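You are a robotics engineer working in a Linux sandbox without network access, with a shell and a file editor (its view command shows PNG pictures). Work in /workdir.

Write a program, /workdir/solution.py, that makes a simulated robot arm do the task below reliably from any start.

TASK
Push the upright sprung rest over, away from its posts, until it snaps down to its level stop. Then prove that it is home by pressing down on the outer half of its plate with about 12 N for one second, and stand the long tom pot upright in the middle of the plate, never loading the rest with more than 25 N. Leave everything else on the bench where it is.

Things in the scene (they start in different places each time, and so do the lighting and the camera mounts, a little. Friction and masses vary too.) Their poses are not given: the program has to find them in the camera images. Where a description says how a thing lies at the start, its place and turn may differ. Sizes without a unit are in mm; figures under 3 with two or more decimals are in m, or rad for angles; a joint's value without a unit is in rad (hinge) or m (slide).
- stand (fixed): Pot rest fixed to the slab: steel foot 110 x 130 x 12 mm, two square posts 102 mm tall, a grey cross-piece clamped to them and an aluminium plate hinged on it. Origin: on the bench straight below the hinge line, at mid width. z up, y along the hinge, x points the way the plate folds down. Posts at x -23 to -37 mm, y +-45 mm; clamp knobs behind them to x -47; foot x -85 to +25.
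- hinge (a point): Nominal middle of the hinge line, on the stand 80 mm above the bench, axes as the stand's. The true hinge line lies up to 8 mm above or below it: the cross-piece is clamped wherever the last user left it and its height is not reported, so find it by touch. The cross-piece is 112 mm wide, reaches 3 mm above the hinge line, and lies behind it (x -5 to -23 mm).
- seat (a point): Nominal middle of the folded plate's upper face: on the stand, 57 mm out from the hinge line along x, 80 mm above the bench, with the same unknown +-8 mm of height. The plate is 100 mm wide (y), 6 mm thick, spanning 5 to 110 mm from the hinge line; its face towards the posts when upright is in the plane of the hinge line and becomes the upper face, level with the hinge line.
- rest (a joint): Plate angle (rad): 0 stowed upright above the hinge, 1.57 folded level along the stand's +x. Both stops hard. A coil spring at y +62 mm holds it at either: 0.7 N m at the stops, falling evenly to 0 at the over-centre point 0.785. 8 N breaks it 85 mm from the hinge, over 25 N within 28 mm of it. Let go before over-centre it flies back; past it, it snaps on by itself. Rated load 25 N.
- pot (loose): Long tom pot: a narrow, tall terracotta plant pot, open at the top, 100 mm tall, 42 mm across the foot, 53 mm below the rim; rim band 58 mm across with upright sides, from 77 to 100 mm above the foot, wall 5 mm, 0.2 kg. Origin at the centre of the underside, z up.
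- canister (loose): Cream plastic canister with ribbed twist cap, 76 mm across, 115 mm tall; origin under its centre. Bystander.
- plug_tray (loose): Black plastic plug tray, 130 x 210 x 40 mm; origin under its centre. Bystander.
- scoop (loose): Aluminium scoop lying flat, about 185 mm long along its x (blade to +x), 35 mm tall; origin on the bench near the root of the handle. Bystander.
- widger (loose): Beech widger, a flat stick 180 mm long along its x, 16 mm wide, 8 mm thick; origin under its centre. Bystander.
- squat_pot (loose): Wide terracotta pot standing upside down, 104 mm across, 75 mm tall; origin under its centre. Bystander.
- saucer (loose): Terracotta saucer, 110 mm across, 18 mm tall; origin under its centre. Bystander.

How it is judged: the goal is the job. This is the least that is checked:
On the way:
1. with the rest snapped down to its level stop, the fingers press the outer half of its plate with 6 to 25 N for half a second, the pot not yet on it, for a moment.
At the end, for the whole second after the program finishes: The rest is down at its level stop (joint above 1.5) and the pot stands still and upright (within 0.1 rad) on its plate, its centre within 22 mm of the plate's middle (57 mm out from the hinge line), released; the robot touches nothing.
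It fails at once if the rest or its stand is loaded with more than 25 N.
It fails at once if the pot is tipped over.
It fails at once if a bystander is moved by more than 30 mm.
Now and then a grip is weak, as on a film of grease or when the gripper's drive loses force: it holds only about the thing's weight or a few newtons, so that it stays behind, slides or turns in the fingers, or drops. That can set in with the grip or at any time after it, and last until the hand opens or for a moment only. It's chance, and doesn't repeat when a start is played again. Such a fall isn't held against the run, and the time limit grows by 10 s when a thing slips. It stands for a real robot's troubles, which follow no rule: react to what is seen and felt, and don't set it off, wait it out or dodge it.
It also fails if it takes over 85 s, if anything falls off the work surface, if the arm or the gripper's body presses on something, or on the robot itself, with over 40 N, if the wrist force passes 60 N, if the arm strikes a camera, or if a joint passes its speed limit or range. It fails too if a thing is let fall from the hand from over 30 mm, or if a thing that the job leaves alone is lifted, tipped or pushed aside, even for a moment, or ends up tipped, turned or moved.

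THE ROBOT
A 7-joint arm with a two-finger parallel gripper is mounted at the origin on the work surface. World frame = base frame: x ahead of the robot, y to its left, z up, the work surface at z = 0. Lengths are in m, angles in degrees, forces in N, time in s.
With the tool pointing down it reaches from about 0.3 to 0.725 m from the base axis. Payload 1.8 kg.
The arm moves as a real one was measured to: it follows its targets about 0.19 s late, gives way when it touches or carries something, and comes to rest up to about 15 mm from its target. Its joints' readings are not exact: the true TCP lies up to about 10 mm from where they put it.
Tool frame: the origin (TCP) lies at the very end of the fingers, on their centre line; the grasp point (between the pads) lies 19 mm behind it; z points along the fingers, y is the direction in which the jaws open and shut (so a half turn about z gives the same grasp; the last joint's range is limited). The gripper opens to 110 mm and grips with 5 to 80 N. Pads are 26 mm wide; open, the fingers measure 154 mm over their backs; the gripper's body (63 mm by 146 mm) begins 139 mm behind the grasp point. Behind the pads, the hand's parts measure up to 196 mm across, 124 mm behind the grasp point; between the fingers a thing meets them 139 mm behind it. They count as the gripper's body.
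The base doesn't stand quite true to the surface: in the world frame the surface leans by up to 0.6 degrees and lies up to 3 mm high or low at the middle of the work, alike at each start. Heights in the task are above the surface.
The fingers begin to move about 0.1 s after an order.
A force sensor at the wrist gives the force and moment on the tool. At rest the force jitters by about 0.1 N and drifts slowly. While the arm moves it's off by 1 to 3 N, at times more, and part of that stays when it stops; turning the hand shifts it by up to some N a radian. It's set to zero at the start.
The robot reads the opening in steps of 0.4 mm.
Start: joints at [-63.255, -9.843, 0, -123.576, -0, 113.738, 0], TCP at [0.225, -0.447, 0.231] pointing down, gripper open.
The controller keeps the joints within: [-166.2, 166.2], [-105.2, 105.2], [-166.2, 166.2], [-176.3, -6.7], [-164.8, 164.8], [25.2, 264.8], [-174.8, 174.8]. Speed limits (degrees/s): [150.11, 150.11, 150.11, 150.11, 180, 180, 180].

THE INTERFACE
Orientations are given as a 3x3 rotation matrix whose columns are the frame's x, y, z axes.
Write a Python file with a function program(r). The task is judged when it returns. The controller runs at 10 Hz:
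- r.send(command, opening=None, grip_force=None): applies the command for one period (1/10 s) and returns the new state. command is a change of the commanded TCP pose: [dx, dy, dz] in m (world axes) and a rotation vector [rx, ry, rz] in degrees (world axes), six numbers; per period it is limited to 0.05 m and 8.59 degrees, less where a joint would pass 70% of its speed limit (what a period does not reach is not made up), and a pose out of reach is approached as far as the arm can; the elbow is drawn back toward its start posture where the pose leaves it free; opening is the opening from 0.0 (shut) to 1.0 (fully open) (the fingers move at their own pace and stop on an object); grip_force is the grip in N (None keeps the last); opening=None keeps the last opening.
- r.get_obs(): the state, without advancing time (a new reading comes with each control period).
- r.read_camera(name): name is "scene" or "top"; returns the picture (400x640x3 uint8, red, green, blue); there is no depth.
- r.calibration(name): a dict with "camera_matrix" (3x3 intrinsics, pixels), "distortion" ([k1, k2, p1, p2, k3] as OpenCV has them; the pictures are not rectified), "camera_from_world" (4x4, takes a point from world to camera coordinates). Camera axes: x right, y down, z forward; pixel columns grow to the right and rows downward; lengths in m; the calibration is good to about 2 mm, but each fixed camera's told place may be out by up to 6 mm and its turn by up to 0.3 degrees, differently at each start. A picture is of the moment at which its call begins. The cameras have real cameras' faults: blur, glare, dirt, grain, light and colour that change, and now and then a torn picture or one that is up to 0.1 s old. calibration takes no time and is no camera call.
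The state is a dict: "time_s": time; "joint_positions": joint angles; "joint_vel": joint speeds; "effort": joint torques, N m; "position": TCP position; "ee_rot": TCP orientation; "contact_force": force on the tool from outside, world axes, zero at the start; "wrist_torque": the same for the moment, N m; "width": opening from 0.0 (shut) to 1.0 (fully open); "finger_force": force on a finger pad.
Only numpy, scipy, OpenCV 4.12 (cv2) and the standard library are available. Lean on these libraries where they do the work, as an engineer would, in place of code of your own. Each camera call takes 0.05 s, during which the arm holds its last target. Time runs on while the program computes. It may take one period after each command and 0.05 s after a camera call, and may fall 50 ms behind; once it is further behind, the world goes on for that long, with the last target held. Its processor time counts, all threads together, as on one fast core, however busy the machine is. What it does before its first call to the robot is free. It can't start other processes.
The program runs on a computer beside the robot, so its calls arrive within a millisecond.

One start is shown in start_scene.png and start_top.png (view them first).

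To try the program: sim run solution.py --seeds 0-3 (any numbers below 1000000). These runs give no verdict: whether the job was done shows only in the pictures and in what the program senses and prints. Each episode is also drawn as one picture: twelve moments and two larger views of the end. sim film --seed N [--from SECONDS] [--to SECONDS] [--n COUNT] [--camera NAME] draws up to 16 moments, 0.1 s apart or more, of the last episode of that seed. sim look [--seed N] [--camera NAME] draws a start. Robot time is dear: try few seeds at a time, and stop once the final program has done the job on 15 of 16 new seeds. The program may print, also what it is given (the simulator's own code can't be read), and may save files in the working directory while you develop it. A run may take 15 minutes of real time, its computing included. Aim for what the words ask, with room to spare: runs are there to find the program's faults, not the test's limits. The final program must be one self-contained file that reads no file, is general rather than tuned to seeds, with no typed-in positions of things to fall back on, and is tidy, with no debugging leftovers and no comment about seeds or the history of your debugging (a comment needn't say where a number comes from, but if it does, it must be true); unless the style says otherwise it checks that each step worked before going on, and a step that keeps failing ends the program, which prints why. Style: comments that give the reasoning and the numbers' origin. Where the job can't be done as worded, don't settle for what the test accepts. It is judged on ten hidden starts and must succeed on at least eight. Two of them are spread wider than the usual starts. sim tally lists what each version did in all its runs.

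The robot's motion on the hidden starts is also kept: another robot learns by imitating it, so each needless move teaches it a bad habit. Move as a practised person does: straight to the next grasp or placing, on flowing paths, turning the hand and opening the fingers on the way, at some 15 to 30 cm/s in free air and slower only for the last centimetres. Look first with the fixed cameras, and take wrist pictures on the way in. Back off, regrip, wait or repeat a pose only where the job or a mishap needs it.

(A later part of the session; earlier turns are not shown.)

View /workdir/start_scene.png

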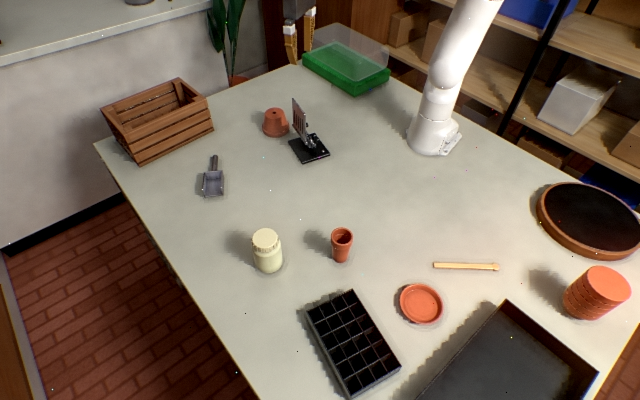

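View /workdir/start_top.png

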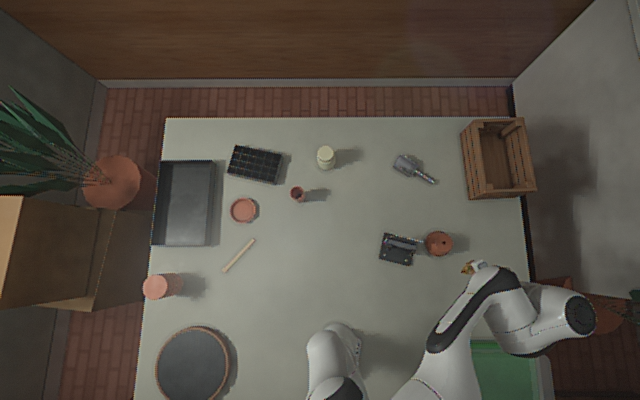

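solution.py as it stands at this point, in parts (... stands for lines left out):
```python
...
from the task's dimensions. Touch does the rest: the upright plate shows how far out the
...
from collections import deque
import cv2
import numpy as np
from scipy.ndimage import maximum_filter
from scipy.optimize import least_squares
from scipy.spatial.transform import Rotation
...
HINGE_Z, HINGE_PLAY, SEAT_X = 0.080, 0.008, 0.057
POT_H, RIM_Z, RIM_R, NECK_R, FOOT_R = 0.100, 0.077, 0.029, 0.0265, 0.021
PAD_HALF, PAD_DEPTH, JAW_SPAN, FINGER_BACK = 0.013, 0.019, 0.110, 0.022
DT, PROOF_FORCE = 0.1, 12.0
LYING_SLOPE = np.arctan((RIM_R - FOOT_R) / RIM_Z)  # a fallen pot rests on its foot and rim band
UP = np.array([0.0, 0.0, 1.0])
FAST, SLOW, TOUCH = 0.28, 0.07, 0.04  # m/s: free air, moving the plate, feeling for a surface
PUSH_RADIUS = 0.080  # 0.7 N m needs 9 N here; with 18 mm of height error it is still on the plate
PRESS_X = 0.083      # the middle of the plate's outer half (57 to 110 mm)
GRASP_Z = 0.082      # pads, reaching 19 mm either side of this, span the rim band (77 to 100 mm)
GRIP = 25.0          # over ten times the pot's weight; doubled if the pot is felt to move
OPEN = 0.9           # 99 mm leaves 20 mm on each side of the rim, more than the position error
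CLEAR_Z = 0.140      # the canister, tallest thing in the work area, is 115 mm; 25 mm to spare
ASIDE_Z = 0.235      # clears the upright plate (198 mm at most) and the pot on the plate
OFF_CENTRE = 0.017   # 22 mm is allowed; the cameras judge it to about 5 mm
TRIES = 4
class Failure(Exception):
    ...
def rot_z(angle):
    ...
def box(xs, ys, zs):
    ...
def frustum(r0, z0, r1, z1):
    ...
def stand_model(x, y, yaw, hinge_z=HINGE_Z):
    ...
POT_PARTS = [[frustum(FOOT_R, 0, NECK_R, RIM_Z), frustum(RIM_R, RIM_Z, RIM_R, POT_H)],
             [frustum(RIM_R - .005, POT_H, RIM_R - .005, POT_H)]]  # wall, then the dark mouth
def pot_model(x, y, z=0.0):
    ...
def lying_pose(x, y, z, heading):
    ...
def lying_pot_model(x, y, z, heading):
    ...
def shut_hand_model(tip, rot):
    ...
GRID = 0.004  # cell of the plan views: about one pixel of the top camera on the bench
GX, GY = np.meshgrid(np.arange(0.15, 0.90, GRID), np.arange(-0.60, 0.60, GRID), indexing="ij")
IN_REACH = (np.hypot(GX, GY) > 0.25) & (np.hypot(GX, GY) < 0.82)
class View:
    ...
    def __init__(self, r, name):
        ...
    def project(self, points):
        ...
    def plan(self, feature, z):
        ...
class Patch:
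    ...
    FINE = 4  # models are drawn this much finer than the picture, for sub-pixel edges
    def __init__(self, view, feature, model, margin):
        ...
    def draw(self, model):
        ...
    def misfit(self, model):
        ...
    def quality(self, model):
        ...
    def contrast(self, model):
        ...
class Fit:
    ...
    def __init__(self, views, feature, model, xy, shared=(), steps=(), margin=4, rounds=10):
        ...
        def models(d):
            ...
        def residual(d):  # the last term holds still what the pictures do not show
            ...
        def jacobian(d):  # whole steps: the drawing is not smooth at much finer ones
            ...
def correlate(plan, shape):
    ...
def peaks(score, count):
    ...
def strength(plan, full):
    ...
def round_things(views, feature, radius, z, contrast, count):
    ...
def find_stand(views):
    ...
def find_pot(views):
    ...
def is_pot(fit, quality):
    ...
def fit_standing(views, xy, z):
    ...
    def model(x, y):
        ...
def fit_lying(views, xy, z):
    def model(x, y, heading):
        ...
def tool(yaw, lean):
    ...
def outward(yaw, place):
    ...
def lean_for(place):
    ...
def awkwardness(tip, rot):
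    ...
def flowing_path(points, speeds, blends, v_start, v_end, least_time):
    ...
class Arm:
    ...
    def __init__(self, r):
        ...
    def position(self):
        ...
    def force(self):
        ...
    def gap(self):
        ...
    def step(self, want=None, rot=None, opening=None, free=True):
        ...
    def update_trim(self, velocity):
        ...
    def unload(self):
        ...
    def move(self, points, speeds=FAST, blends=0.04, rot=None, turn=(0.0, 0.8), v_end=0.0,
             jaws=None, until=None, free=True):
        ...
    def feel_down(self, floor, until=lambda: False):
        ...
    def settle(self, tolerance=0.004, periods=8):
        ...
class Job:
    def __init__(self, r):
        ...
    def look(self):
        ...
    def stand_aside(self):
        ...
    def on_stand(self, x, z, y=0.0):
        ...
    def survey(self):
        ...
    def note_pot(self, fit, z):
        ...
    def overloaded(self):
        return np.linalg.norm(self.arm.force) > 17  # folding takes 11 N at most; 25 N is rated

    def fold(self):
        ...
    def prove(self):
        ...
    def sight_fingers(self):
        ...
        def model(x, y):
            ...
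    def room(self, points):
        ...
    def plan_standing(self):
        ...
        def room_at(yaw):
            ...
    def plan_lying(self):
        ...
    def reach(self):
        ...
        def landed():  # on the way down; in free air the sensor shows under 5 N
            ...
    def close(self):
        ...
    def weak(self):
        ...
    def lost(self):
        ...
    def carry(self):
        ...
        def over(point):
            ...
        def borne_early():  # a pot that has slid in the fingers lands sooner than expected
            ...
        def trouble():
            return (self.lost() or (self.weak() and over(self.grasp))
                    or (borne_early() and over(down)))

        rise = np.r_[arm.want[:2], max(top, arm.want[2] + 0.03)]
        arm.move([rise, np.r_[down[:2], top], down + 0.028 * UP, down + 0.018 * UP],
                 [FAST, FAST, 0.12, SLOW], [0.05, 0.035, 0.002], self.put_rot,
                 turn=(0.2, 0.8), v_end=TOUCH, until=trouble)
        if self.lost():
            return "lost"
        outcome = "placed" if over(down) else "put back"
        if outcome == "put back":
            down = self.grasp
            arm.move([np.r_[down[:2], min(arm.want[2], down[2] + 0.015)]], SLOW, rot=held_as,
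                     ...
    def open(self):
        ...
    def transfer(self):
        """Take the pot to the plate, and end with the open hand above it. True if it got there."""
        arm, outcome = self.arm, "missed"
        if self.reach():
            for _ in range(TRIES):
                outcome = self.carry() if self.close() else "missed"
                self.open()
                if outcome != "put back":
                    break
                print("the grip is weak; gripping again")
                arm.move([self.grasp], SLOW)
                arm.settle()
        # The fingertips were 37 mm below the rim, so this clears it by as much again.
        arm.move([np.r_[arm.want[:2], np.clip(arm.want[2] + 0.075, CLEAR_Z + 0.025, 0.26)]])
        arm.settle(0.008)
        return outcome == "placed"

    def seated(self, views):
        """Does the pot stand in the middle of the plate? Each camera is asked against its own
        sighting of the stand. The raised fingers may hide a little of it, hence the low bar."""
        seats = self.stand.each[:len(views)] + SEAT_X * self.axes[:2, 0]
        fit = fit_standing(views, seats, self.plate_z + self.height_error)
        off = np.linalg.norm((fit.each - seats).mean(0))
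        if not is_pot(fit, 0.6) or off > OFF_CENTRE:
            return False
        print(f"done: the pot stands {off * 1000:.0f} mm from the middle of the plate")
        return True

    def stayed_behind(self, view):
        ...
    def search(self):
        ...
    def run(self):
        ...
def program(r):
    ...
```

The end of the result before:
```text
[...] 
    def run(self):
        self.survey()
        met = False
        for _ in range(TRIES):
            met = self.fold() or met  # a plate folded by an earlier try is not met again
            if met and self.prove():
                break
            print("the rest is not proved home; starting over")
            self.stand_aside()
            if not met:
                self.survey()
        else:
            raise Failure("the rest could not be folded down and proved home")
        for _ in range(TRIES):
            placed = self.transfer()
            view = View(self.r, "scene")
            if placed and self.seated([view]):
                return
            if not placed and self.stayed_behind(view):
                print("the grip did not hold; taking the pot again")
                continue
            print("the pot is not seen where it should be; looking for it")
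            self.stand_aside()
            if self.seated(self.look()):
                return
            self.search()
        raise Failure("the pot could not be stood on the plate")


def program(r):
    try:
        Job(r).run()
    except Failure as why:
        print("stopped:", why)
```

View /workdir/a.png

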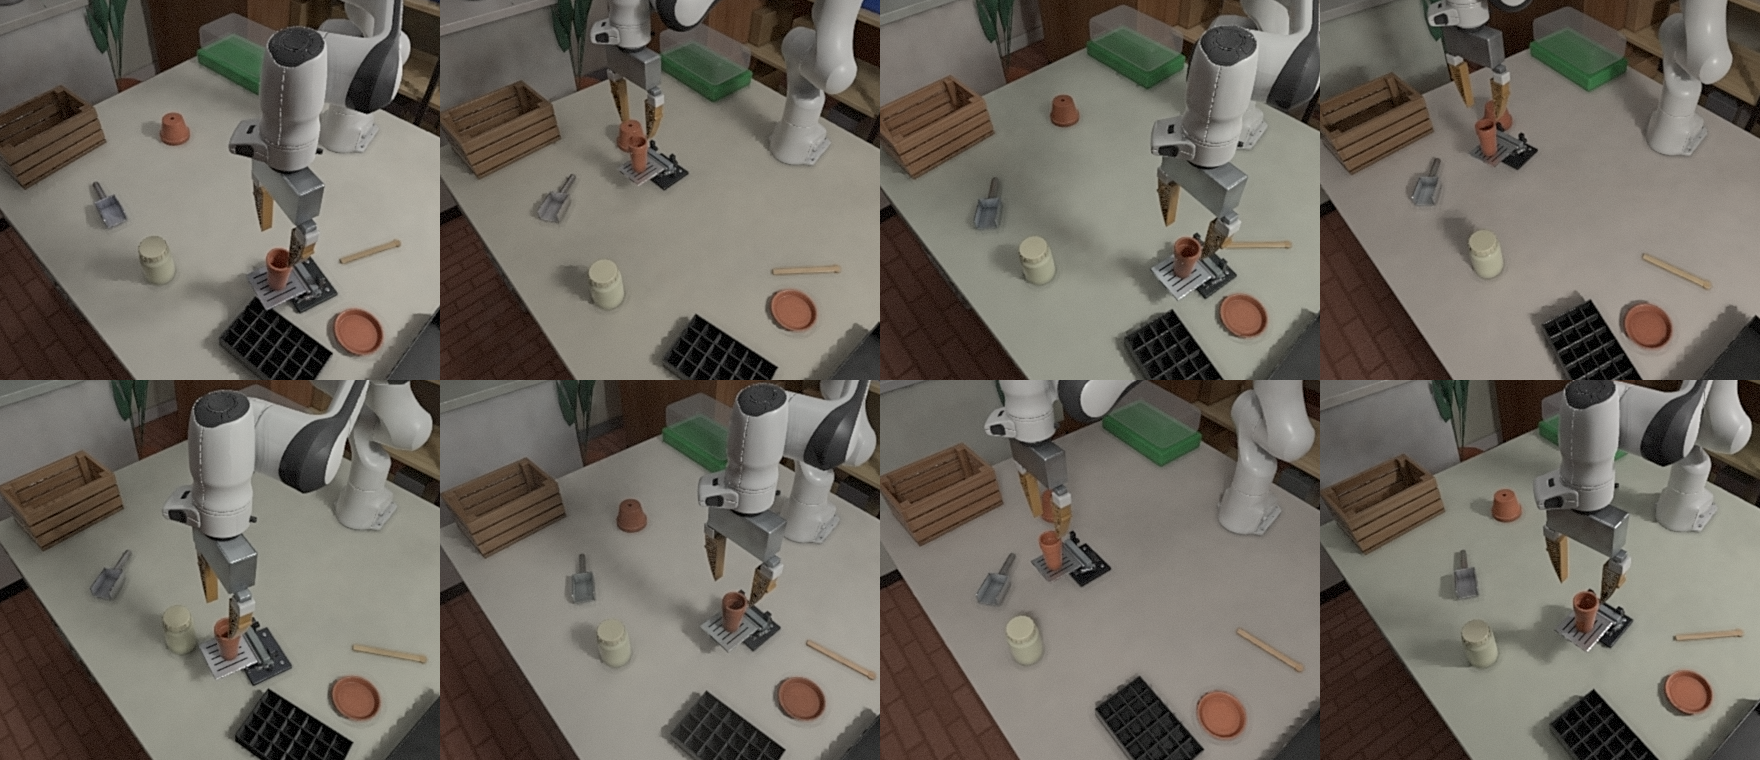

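```bash
cd /workdir; sed -i 's/down\[2\] + 0.015)\]\], SLOW, rot=held_as/down[2] + 0.015)]], 0.15, rot=held_as/; s/# folding takes 11 N at most; 25 N is rated/# folding takes about 9 N; 25 N is rated/' solution.py; grep -n 'held_as\|folding takes' solution.py; for r in 200-207 208-215; do sim run solution.py --seeds $r | grep -v 'printed\|drawn' | sed 's/(forces smoothed.*limit)//'; done; python3 -c "
import cv2,glob,numpy as np,os
T=[cv2.imread(max(glob.glob(f'pics/film_*_{s}.png'),key=os.path.getmtime))[675+20:675+400,600+60:1200-100] for s in range(200,216)]
cv2.imwrite('a.png',np.vstack([np.hstack(T[i:i+4]) for i in range(0,16,4)]))"
```

View /workdir/a.png

```text
549:        return np.linalg.norm(self.arm.force) > 17  # folding takes about 9 N; 25 N is rated
739:        held_as = arm.rot
760:            arm.move([np.r_[down[:2], min(arm.want[2], down[2] + 0.015)]], 0.15, rot=held_as,
seed 200: ran (18.25 s, 0.35 s of it while the program computed)
  peaks : {'wrist_N': 12.9, 'joint_speed': 0.27}
    stand at [0.602 0.17 ] facing -13 deg, pot at [ 0.553 -0.214]
    plate met +7 mm from where it was seen
    fingers seen -0 mm across from where they were sent
    pressed with 11.7 N for 1 s, plate at 77 mm
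    done: the pot stands 2 mm from the middle of the plate
seed 201: ran (18.27 s, 0.88 s of it while the program computed)
  peaks : {'wrist_N': 13.64, 'joint_speed': 0.28}
    stand at [0.586 0.232] facing 4 deg, pot at [ 0.521 -0.093]
    plate met +3 mm from where it was seen
    fingers seen +8 mm across from where they were sent
    pressed with 12.0 N for 1 s, plate at 85 mm
    done: the pot stands 2 mm from the middle of the plate
seed 202: ran (17.97 s, 0.37 s of it while the program computed)
  peaks : {'wrist_N': 12.33, 'joint_speed': 0.26}
    stand at [0.508 0.178] facing 8 deg, pot at [ 0.379 -0.277]
    plate met +1 mm from where it was seen
    fingers seen +6 mm across from where they were sent
    pressed with 11.6 N for 1 s, plate at 85 mm
    done: the pot stands 7 mm from the middle of the plate
seed 203: ran (22.09 s, 0.69 s of it while the program computed)
  peaks : {'wrist_N': 13.69, 'joint_speed': 0.29}
    stand at [0.576 0.231] facing -10 deg, pot at [ 0.611 -0.212]
    plate met -4 mm from where it was seen
    fingers seen +6 mm across from where they were sent
    pressed with 12.2 N for 1 s, plate at 84 mm
    the pot is not seen where it should be; looking for it
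    done: the pot stands 1 mm from the middle of the plate
seed 204: ran (18.47 s, 0.68 s of it while the program computed)
  peaks : {'wrist_N': 13.03, 'joint_speed': 0.29}
    stand at [0.475 0.299] facing -10 deg, pot at [ 0.5   -0.131]
    plate met +1 mm from where it was seen
    fingers seen +0 mm across from where they were sent
    pressed with 11.8 N for 1 s, plate at 82 mm
    done: the pot stands 5 mm from the middle of the plate
seed 205: ran (20.94 s, 0.34 s of it while the program computed)
  peaks : {'wrist_N': 13.92, 'joint_speed': 0.33}
    stand at [0.646 0.081] facing -12 deg, pot at [ 0.621 -0.306]
    plate met +6 mm from where it was seen
    fingers seen +4 mm across from where they were sent
    pressed with 12.2 N for 1 s, plate at 86 mm
    the pot is not seen where it should be; looking for it
    done: the pot stands 0 mm from the middle of the plate
seed 206: ran (18.05 s, 0.45 s of it while the program computed)
  peaks : {'wrist_N': 13.83, 'joint_speed': 0.27}
    stand at [0.644 0.146] facing -6 deg, pot at [ 0.598 -0.199]
    plate met +7 mm from where it was seen
    fingers seen +6 mm across from where they were sent
    pressed with 12.1 N for 1 s, plate at 84 mm
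    done: the pot stands 2 mm from the middle of the plate
seed 207: ran (17.61 s, 0.31 s of it while the program computed)
  peaks : {'wrist_N': 13.64, 'joint_speed': 0.28}
    stand at [0.596 0.116] facing 3 deg, pot at [ 0.437 -0.212]
    plate met +8 mm from where it was seen
    fingers seen +8 mm across from where they were sent
    pressed with 12.2 N for 1 s, plate at 87 mm
    done: the pot stands 7 mm from the middle of the plate
8 run
seed 208: ran (18.28 s, 0.88 s of it while the program computed)
  peaks : {'wrist_N': 12.39, 'joint_speed': 0.29}
    stand at [0.471 0.28 ] facing 2 deg, pot at [ 0.606 -0.065]
    plate met +3 mm from where it was seen
    fingers seen +3 mm across from where they were sent
    pressed with 11.7 N for 1 s, plate at 72 mm
    done: the pot stands 5 mm from the middle of the plate
seed 209: ran (17.38 s, 0.68 s of it while the program computed)
  peaks : {'wrist_N': 13.7, 'joint_speed': 0.21}
    stand at [ 0.541 -0.241] facing -20 deg, pot at [0.55 0.16]
    plate met -0 mm from where it was seen
    fingers seen +2 mm across from where they were sent
    pressed with 11.7 N for 1 s, plate at 78 mm
    done: the pot stands 11 mm from the middle of the plate
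seed 210: ran (16.43 s, 0.53 s of it while the program computed)
  peaks : {'wrist_N': 14.1, 'joint_speed': 0.31}
    stand at [ 0.545 -0.219] facing 6 deg, pot at [0.421 0.075]
    plate met -2 mm from where it was seen
    fingers seen +7 mm across from where they were sent
    pressed with 12.1 N for 1 s, plate at 82 mm
    done: the pot stands 9 mm from the middle of the plate
seed 211: ran (17.87 s, 0.87 s of it while the program computed)
  peaks : {'wrist_N': 13.25, 'joint_speed': 0.36}
    stand at [0.603 0.121] facing 6 deg, pot at [ 0.43  -0.074]
    plate met +8 mm from where it was seen
    fingers seen +7 mm across from where they were sent
    pressed with 11.9 N for 1 s, plate at 81 mm
    done: the pot stands 6 mm from the middle of the plate
seed 212: ran (15.73 s, 0.33 s of it while the program computed)
  peaks : {'wrist_N': 13.99, 'joint_speed': 0.29}
    stand at [ 0.541 -0.157] facing 12 deg, pot at [0.421 0.092]
    plate met -0 mm from where it was seen
    fingers seen +6 mm across from where they were sent
    pressed with 12.2 N for 1 s, plate at 83 mm
    done: the pot stands 4 mm from the middle of the plate
seed 213: ran (17.39 s, 0.39 s of it while the program computed)
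  peaks : {'wrist_N': 13.31, 'joint_speed': 0.29}
    stand at [ 0.563 -0.221] facing -3 deg, pot at [0.427 0.16 ]
    plate met -0 mm from where it was seen
    fingers seen +13 mm across from where they were sent
    pressed with 11.7 N for 1 s, plate at 73 mm
    done: the pot stands 9 mm from the middle of the plate
seed 214: ran (20.71 s, 0.36 s of it while the program computed)
  peaks : {'wrist_N': 12.67, 'joint_speed': 0.25}
    stand at [0.454 0.15 ] facing 16 deg, pot at [ 0.417 -0.129]
    plate met +1 mm from where it was seen
    fingers seen +2 mm across from where they were sent
    pressed with 11.8 N for 1 s, plate at 81 mm
    the grip did not hold; taking the pot again
    done: the pot stands 6 mm from the middle of the plate
seed 215: ran (18.83 s, 0.73 s of it while the program computed)
  peaks : {'wrist_N': 13.13, 'joint_speed': 0.26}
    stand at [0.586 0.198] facing 14 deg, pot at [ 0.522 -0.227]
    plate met +0 mm from where it was seen
    fingers seen +9 mm across from where they were sent
    pressed with 11.9 N for 1 s, plate at 76 mm
    done: the pot stands 6 mm from the middle of the plate
8 run
```

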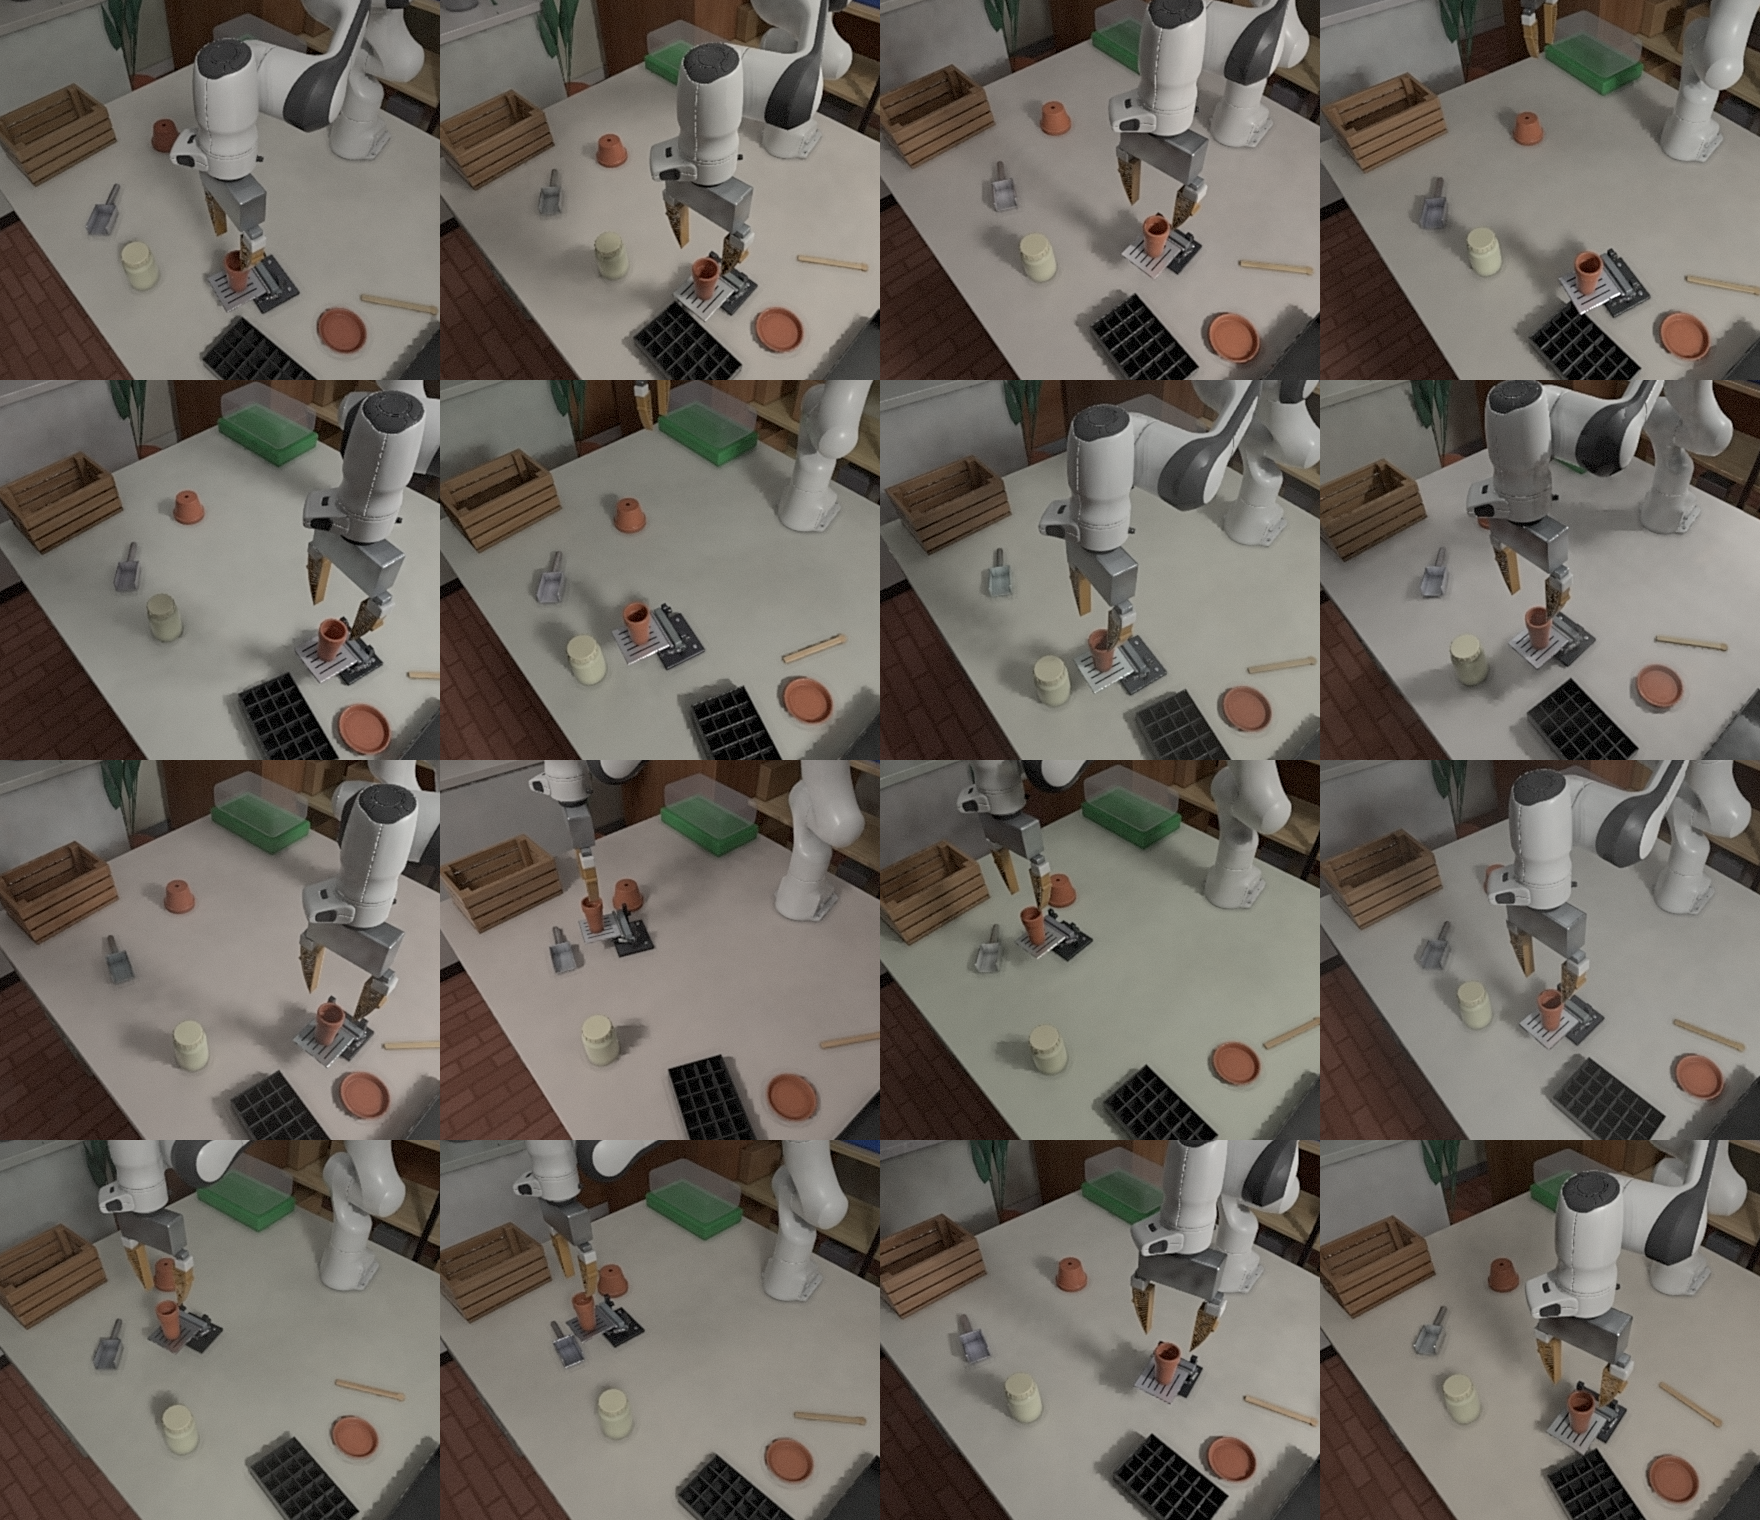

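```bash
cd /workdir; sim film --seed 214 --from 10 --to 14.5 --n 16 --camera scene | tee f.log; cp $(grep -o '/workdir/pics/[^ ]*png' f.log) b.png; sim film --seed 205 --from 15.5 --to 18 --n 8 --camera scene | tee f.log; cp $(grep -o '/workdir/pics/[^ ]*png' f.log) a.png
```

View /workdir/b.png

View /workdir/a.png

```text
picture: /workdir/pics/part_0_214.png
picture: /workdir/pics/part_1_205.png
```

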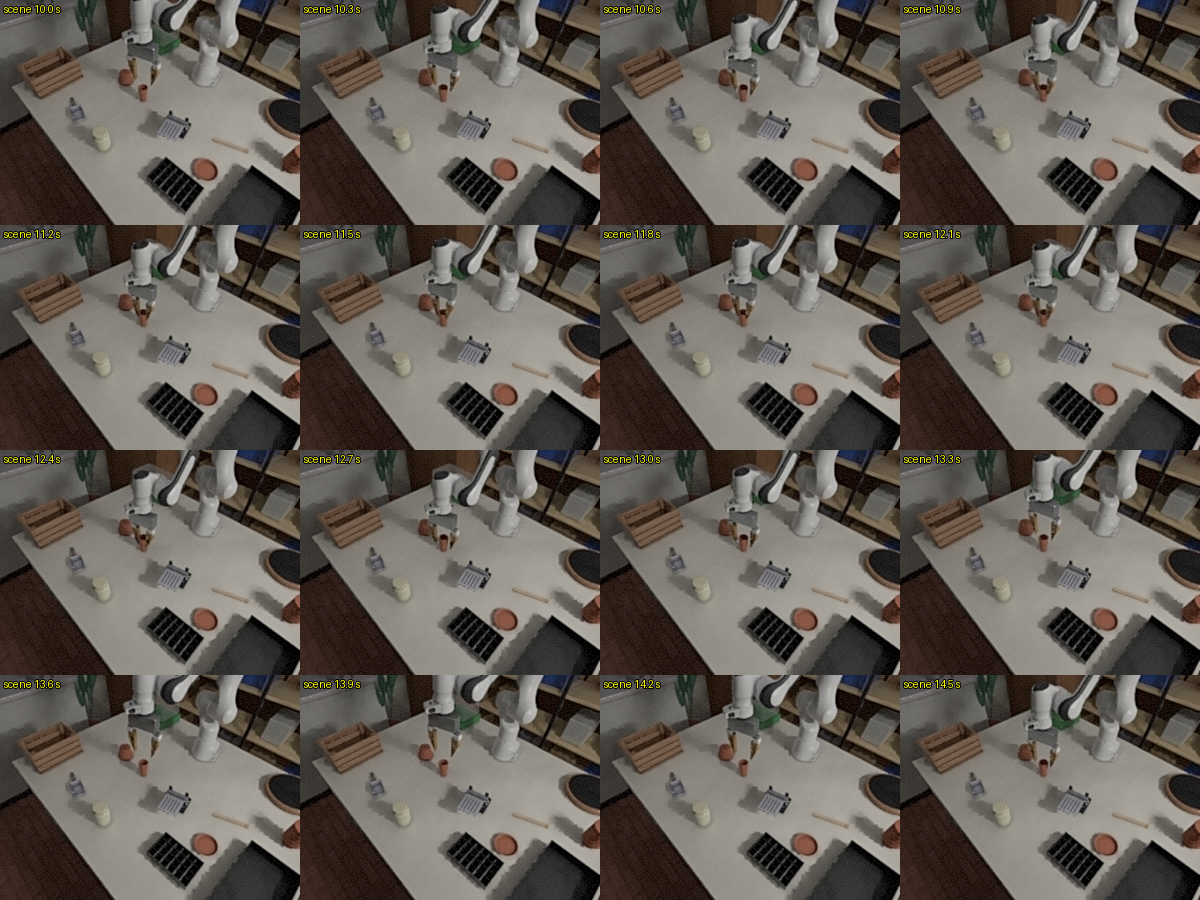

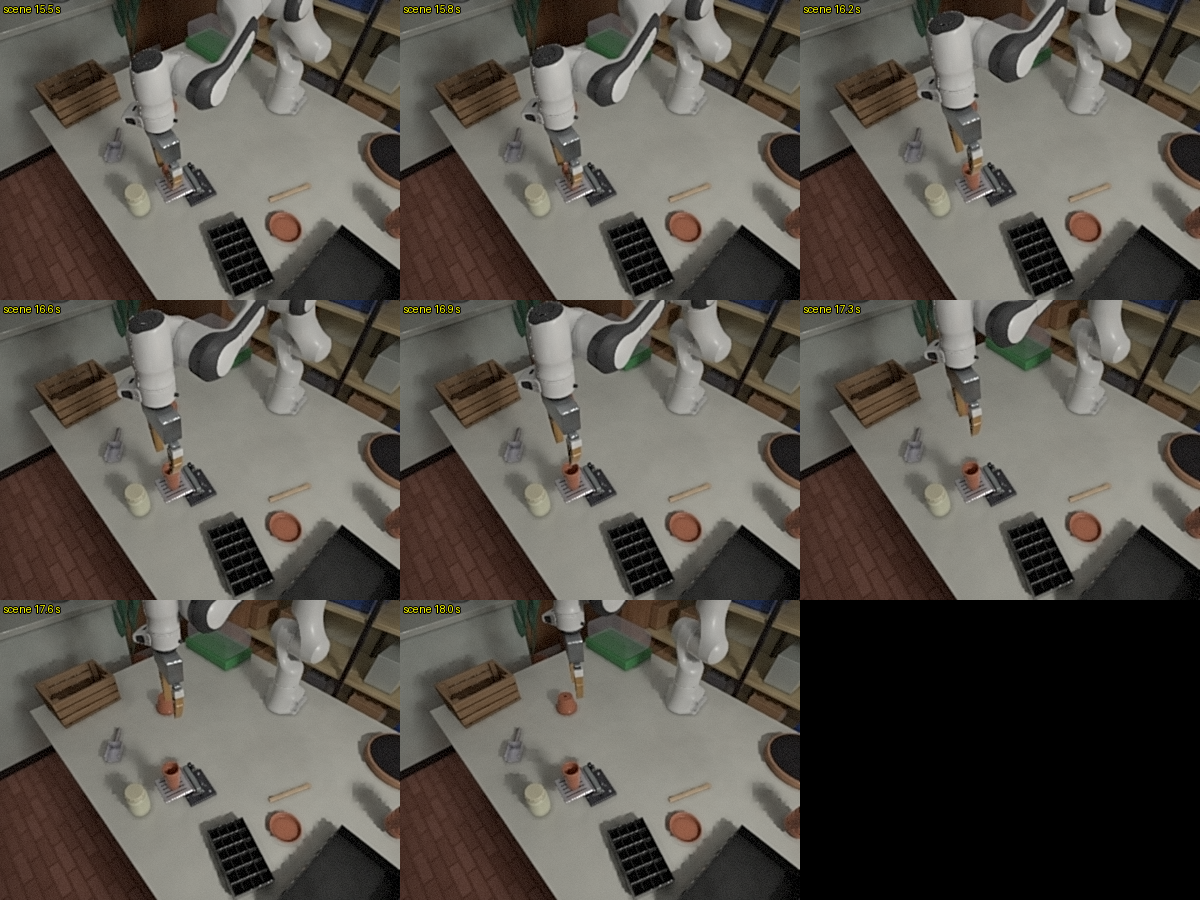

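```bash
cd /workdir; python3 - <<'E'
s=open('solution.py').read()
a='''        arm.move([np.r_[arm.want[:2], np.clip(arm.want[2] + 0.075, CLEAR_Z + 0.025, 0.26)]])
'''
assert s.count(a)==1
s=s.replace(a,'''        route = [np.r_[arm.want[:2], np.clip(arm.want[2] + 0.075, CLEAR_Z + 0.025, 0.26)]]
        if outcome == "placed":  # curve back, or a finger hides the pot from the scene camera
            route.append(route[0] + [-0.04, 0, 0.02])
        arm.move(route, blends=0.025)
''')
s=s.replace("The raised fingers may hide a little of it, hence the low bar.","Fingers or terracotta near it spoil the fit, hence the low bar.")
open('solution.py','w').write(s)
E
awk 'length>100' solution.py; sim run solution.py --seeds 203,205,300-315 | grep -v 'printed\|drawn\|plate met\|fingers seen' | sed 's/(forces smoothed.*limit)//'; python3 -c "
import cv2,glob,numpy as np,os
T=[cv2.imread(max(glob.glob(f'pics/film_*_{s}.png'),key=os.path.getmtime))[675+20:675+400,600+60:1200-100] for s in range(300,316)]
cv2.imwrite('a.png',np.vstack([np.hstack(T[i:i+4]) for i in range(0,16,4)]))"; sim tally | tail -25
```

View /workdir/a.png

```text
seed 203: ran (18.79 s, 0.69 s of it while the program computed)
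  peaks : {'wrist_N': 13.69, 'joint_speed': 0.27}
    stand at [0.576 0.231] facing -10 deg, pot at [ 0.611 -0.212]
    pressed with 12.2 N for 1 s, plate at 84 mm
    done: the pot stands 9 mm from the middle of the plate
seed 205: ran (18.12 s, 0.32 s of it while the program computed)
  peaks : {'wrist_N': 14.02, 'joint_speed': 0.26}
    stand at [0.646 0.081] facing -12 deg, pot at [ 0.621 -0.306]
    pressed with 12.4 N for 1 s, plate at 86 mm
    done: the pot stands 1 mm from the middle of the plate
seed 300: ran (15.17 s, 0.47 s of it while the program computed)
  peaks : {'wrist_N': 12.9, 'joint_speed': 0.48}
    stand at [ 0.423 -0.098] facing -10 deg, pot at [0.474 0.049]
    pressed with 11.6 N for 1 s, plate at 80 mm
    done: the pot stands 6 mm from the middle of the plate
seed 301: ran (37.68 s, 0.88 s of it while the program computed)
  peaks : {'wrist_N': 18.89, 'joint_speed': 0.23}
    stand at [ 0.514 -0.056] facing 17 deg, pot at [0.574 0.01 ]
    pressed with 11.6 N for 1 s, plate at 116 mm
    the rest is not proved home; starting over
    pressed with 12.1 N for 1 s, plate at 119 mm
    the rest is not proved home; starting over
    pressed with 12.1 N for 1 s, plate at 119 mm
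    the rest is not proved home; starting over
    pressed with 12.4 N for 1 s, plate at 119 mm
    the rest is not proved home; starting over
    stopped: the rest could not be folded down and proved home
seed 302: ran (16.3 s, 0.3 s of it while the program computed)
  peaks : {'wrist_N': 13.76, 'joint_speed': 0.22}
    stand at [ 0.584 -0.259] facing 2 deg, pot at [0.632 0.065]
    pressed with 12.1 N for 1 s, plate at 87 mm
    done: the pot stands 12 mm from the middle of the plate
seed 303: ran (15.8 s, 0.5 s of it while the program computed)
  peaks : {'wrist_N': 13.95, 'joint_speed': 0.22}
    stand at [ 0.503 -0.146] facing -9 deg, pot at [0.507 0.027]
    pressed with 12.1 N for 1 s, plate at 76 mm
    done: the pot stands 4 mm from the middle of the plate
seed 304: ran (19.02 s, 0.72 s of it while the program computed)
  peaks : {'wrist_N': 12.67, 'joint_speed': 0.27}
    stand at [0.409 0.233] facing 5 deg, pot at [ 0.43  -0.205]
    pressed with 11.9 N for 1 s, plate at 70 mm
    done: the pot stands 11 mm from the middle of the plate
seed 305: ran (16.12 s, 0.32 s of it while the program computed)
  peaks : {'wrist_N': 12.68, 'joint_speed': 0.2}
    stand at [ 0.495 -0.027] facing 3 deg, pot at [0.57  0.256]
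    pressed with 11.8 N for 1 s, plate at 83 mm
    done: the pot stands 6 mm from the middle of the plate
seed 306: ran (15.84 s, 0.54 s of it while the program computed)
  peaks : {'wrist_N': 12.89, 'joint_speed': 0.27}
    stand at [ 0.513 -0.078] facing 15 deg, pot at [0.415 0.11 ]
    pressed with 12.0 N for 1 s, plate at 80 mm
    done: the pot stands 4 mm from the middle of the plate
seed 307: ran (19.12 s, 0.82 s of it while the program computed)
  peaks : {'wrist_N': 12.45, 'joint_speed': 0.27}
    stand at [0.512 0.251] facing 17 deg, pot at [ 0.521 -0.144]
    pressed with 11.9 N for 1 s, plate at 70 mm
    done: the pot stands 5 mm from the middle of the plate
seed 308: ran (17.08 s, 0.48 s of it while the program computed)
  peaks : {'wrist_N': 13.71, 'joint_speed': 0.22}
    stand at [ 0.476 -0.179] facing 1 deg, pot at [0.451 0.28 ]
    pressed with 12.0 N for 1 s, plate at 78 mm
    done: the pot stands 8 mm from the middle of the plate
seed 309: ran (18.21 s, 0.91 s of it while the program computed)
  peaks : {'wrist_N': 12.72, 'joint_speed': 0.26}
    stand at [0.493 0.19 ] facing 4 deg, pot at [ 0.422 -0.145]
    pressed with 11.5 N for 1 s, plate at 73 mm
    done: the pot stands 8 mm from the middle of the plate
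seed 310: ran (18.76 s, 0.36 s of it while the program computed)
  peaks : {'wrist_N': 13.68, 'joint_speed': 0.27}
    stand at [0.409 0.199] facing 9 deg, pot at [ 0.551 -0.243]
    pressed with 12.1 N for 1 s, plate at 70 mm
    done: the pot stands 7 mm from the middle of the plate
seed 311: ran (16.05 s, 0.35 s of it while the program computed)
  peaks : {'wrist_N': 12.21, 'joint_speed': 0.24}
    stand at [0.5   0.088] facing 8 deg, pot at [ 0.563 -0.087]
    pressed with 11.7 N for 1 s, plate at 72 mm
    done: the pot stands 5 mm from the middle of the plate
seed 312: ran (18.88 s, 0.88 s of it while the program computed)
  peaks : {'wrist_N': 13.27, 'joint_speed': 0.35}
    stand at [0.585 0.229] facing -18 deg, pot at [ 0.412 -0.096]
    pressed with 12.0 N for 1 s, plate at 86 mm
    done: the pot stands 6 mm from the middle of the plate
seed 313: ran (19.02 s, 0.52 s of it while the program computed)
  peaks : {'wrist_N': 12.63, 'joint_speed': 0.28}
    stand at [0.507 0.261] facing -4 deg, pot at [ 0.505 -0.193]
    pressed with 11.7 N for 1 s, plate at 80 mm
    done: the pot stands 5 mm from the middle of the plate
seed 314: ran (19.57 s, 0.38 s of it while the program computed)
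  peaks : {'wrist_N': 13.59, 'joint_speed': 0.26}
    stand at [ 0.472 -0.279] facing 3 deg, pot at [0.438 0.216]
    pressed with 11.8 N for 1 s, plate at 80 mm
    the pot is not seen where it should be; looking for it
    done: the pot stands 9 mm from the middle of the plate
seed 315: ran (17.03 s, 0.93 s of it while the program computed)
  peaks : {'wrist_N': 12.88, 'joint_speed': 0.25}
    stand at [0.563 0.123] facing 9 deg, pot at [ 0.652 -0.062]
    pressed with 11.9 N for 1 s, plate at 74 mm
    done: the pot stands 1 mm from the middle of the plate
18 run
versions 1-5: 65 runs
version 6, dev.py: 1 runs, on seeds 12; peak wrist force 13 N, highest fall 0 mm, largest shift of a thing to be left alone 0 mm
version 7, dev.py: 2 runs, on seeds 13-14; peak wrist force 14 N, highest fall 0 mm, largest shift of a thing to be left alone 0 mm
version 8, dev.py: 1 runs, on seeds 12; peak wrist force 13 N, highest fall 0 mm, largest shift of a thing to be left alone 0 mm
version 9, dev.py: 2 runs, on seeds 13-14; peak wrist force 14 N, highest fall 104 mm, largest shift of a thing to be left alone 8 mm
version 10, dev.py: 1 runs, on seeds 12; peak wrist force 13 N, highest fall 3 mm, largest shift of a thing to be left alone 0 mm
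version 11, dev.py: 2 runs, on seeds 13-14; peak wrist force 15 N, highest fall 92 mm, largest shift of a thing to be left alone 12 mm
version 12, dev.py: 5 runs, on seeds 14-16,18-19; peak wrist force 22 N, highest fall 105 mm, largest shift of a thing to be left alone 16 mm
version 13, dev.py: 1 runs, on seeds 33; peak wrist force 14 N, highest fall 0 mm, largest shift of a thing to be left alone 0 mm
version 14, dev.py: 1 runs, on seeds 20; peak wrist force 13 N, highest fall 0 mm, largest shift of a thing to be left alone 0 mm
version 15, solution.py: 8 runs, on seeds 100-107; peak wrist force 14 N, highest fall 0 mm, largest shift of a thing to be left alone 0 mm
version 16, solution.py: 16 runs, on seeds 200-215; peak wrist force 14 N, highest fall 0 mm, largest shift of a thing to be left alone 0 mm
version 17, solution.py as it stands: 18 runs, on seeds 203,205,300-315; peak wrist force 19 N, highest fall 0 mm, largest shift of a thing to be left alone 0 mm
```

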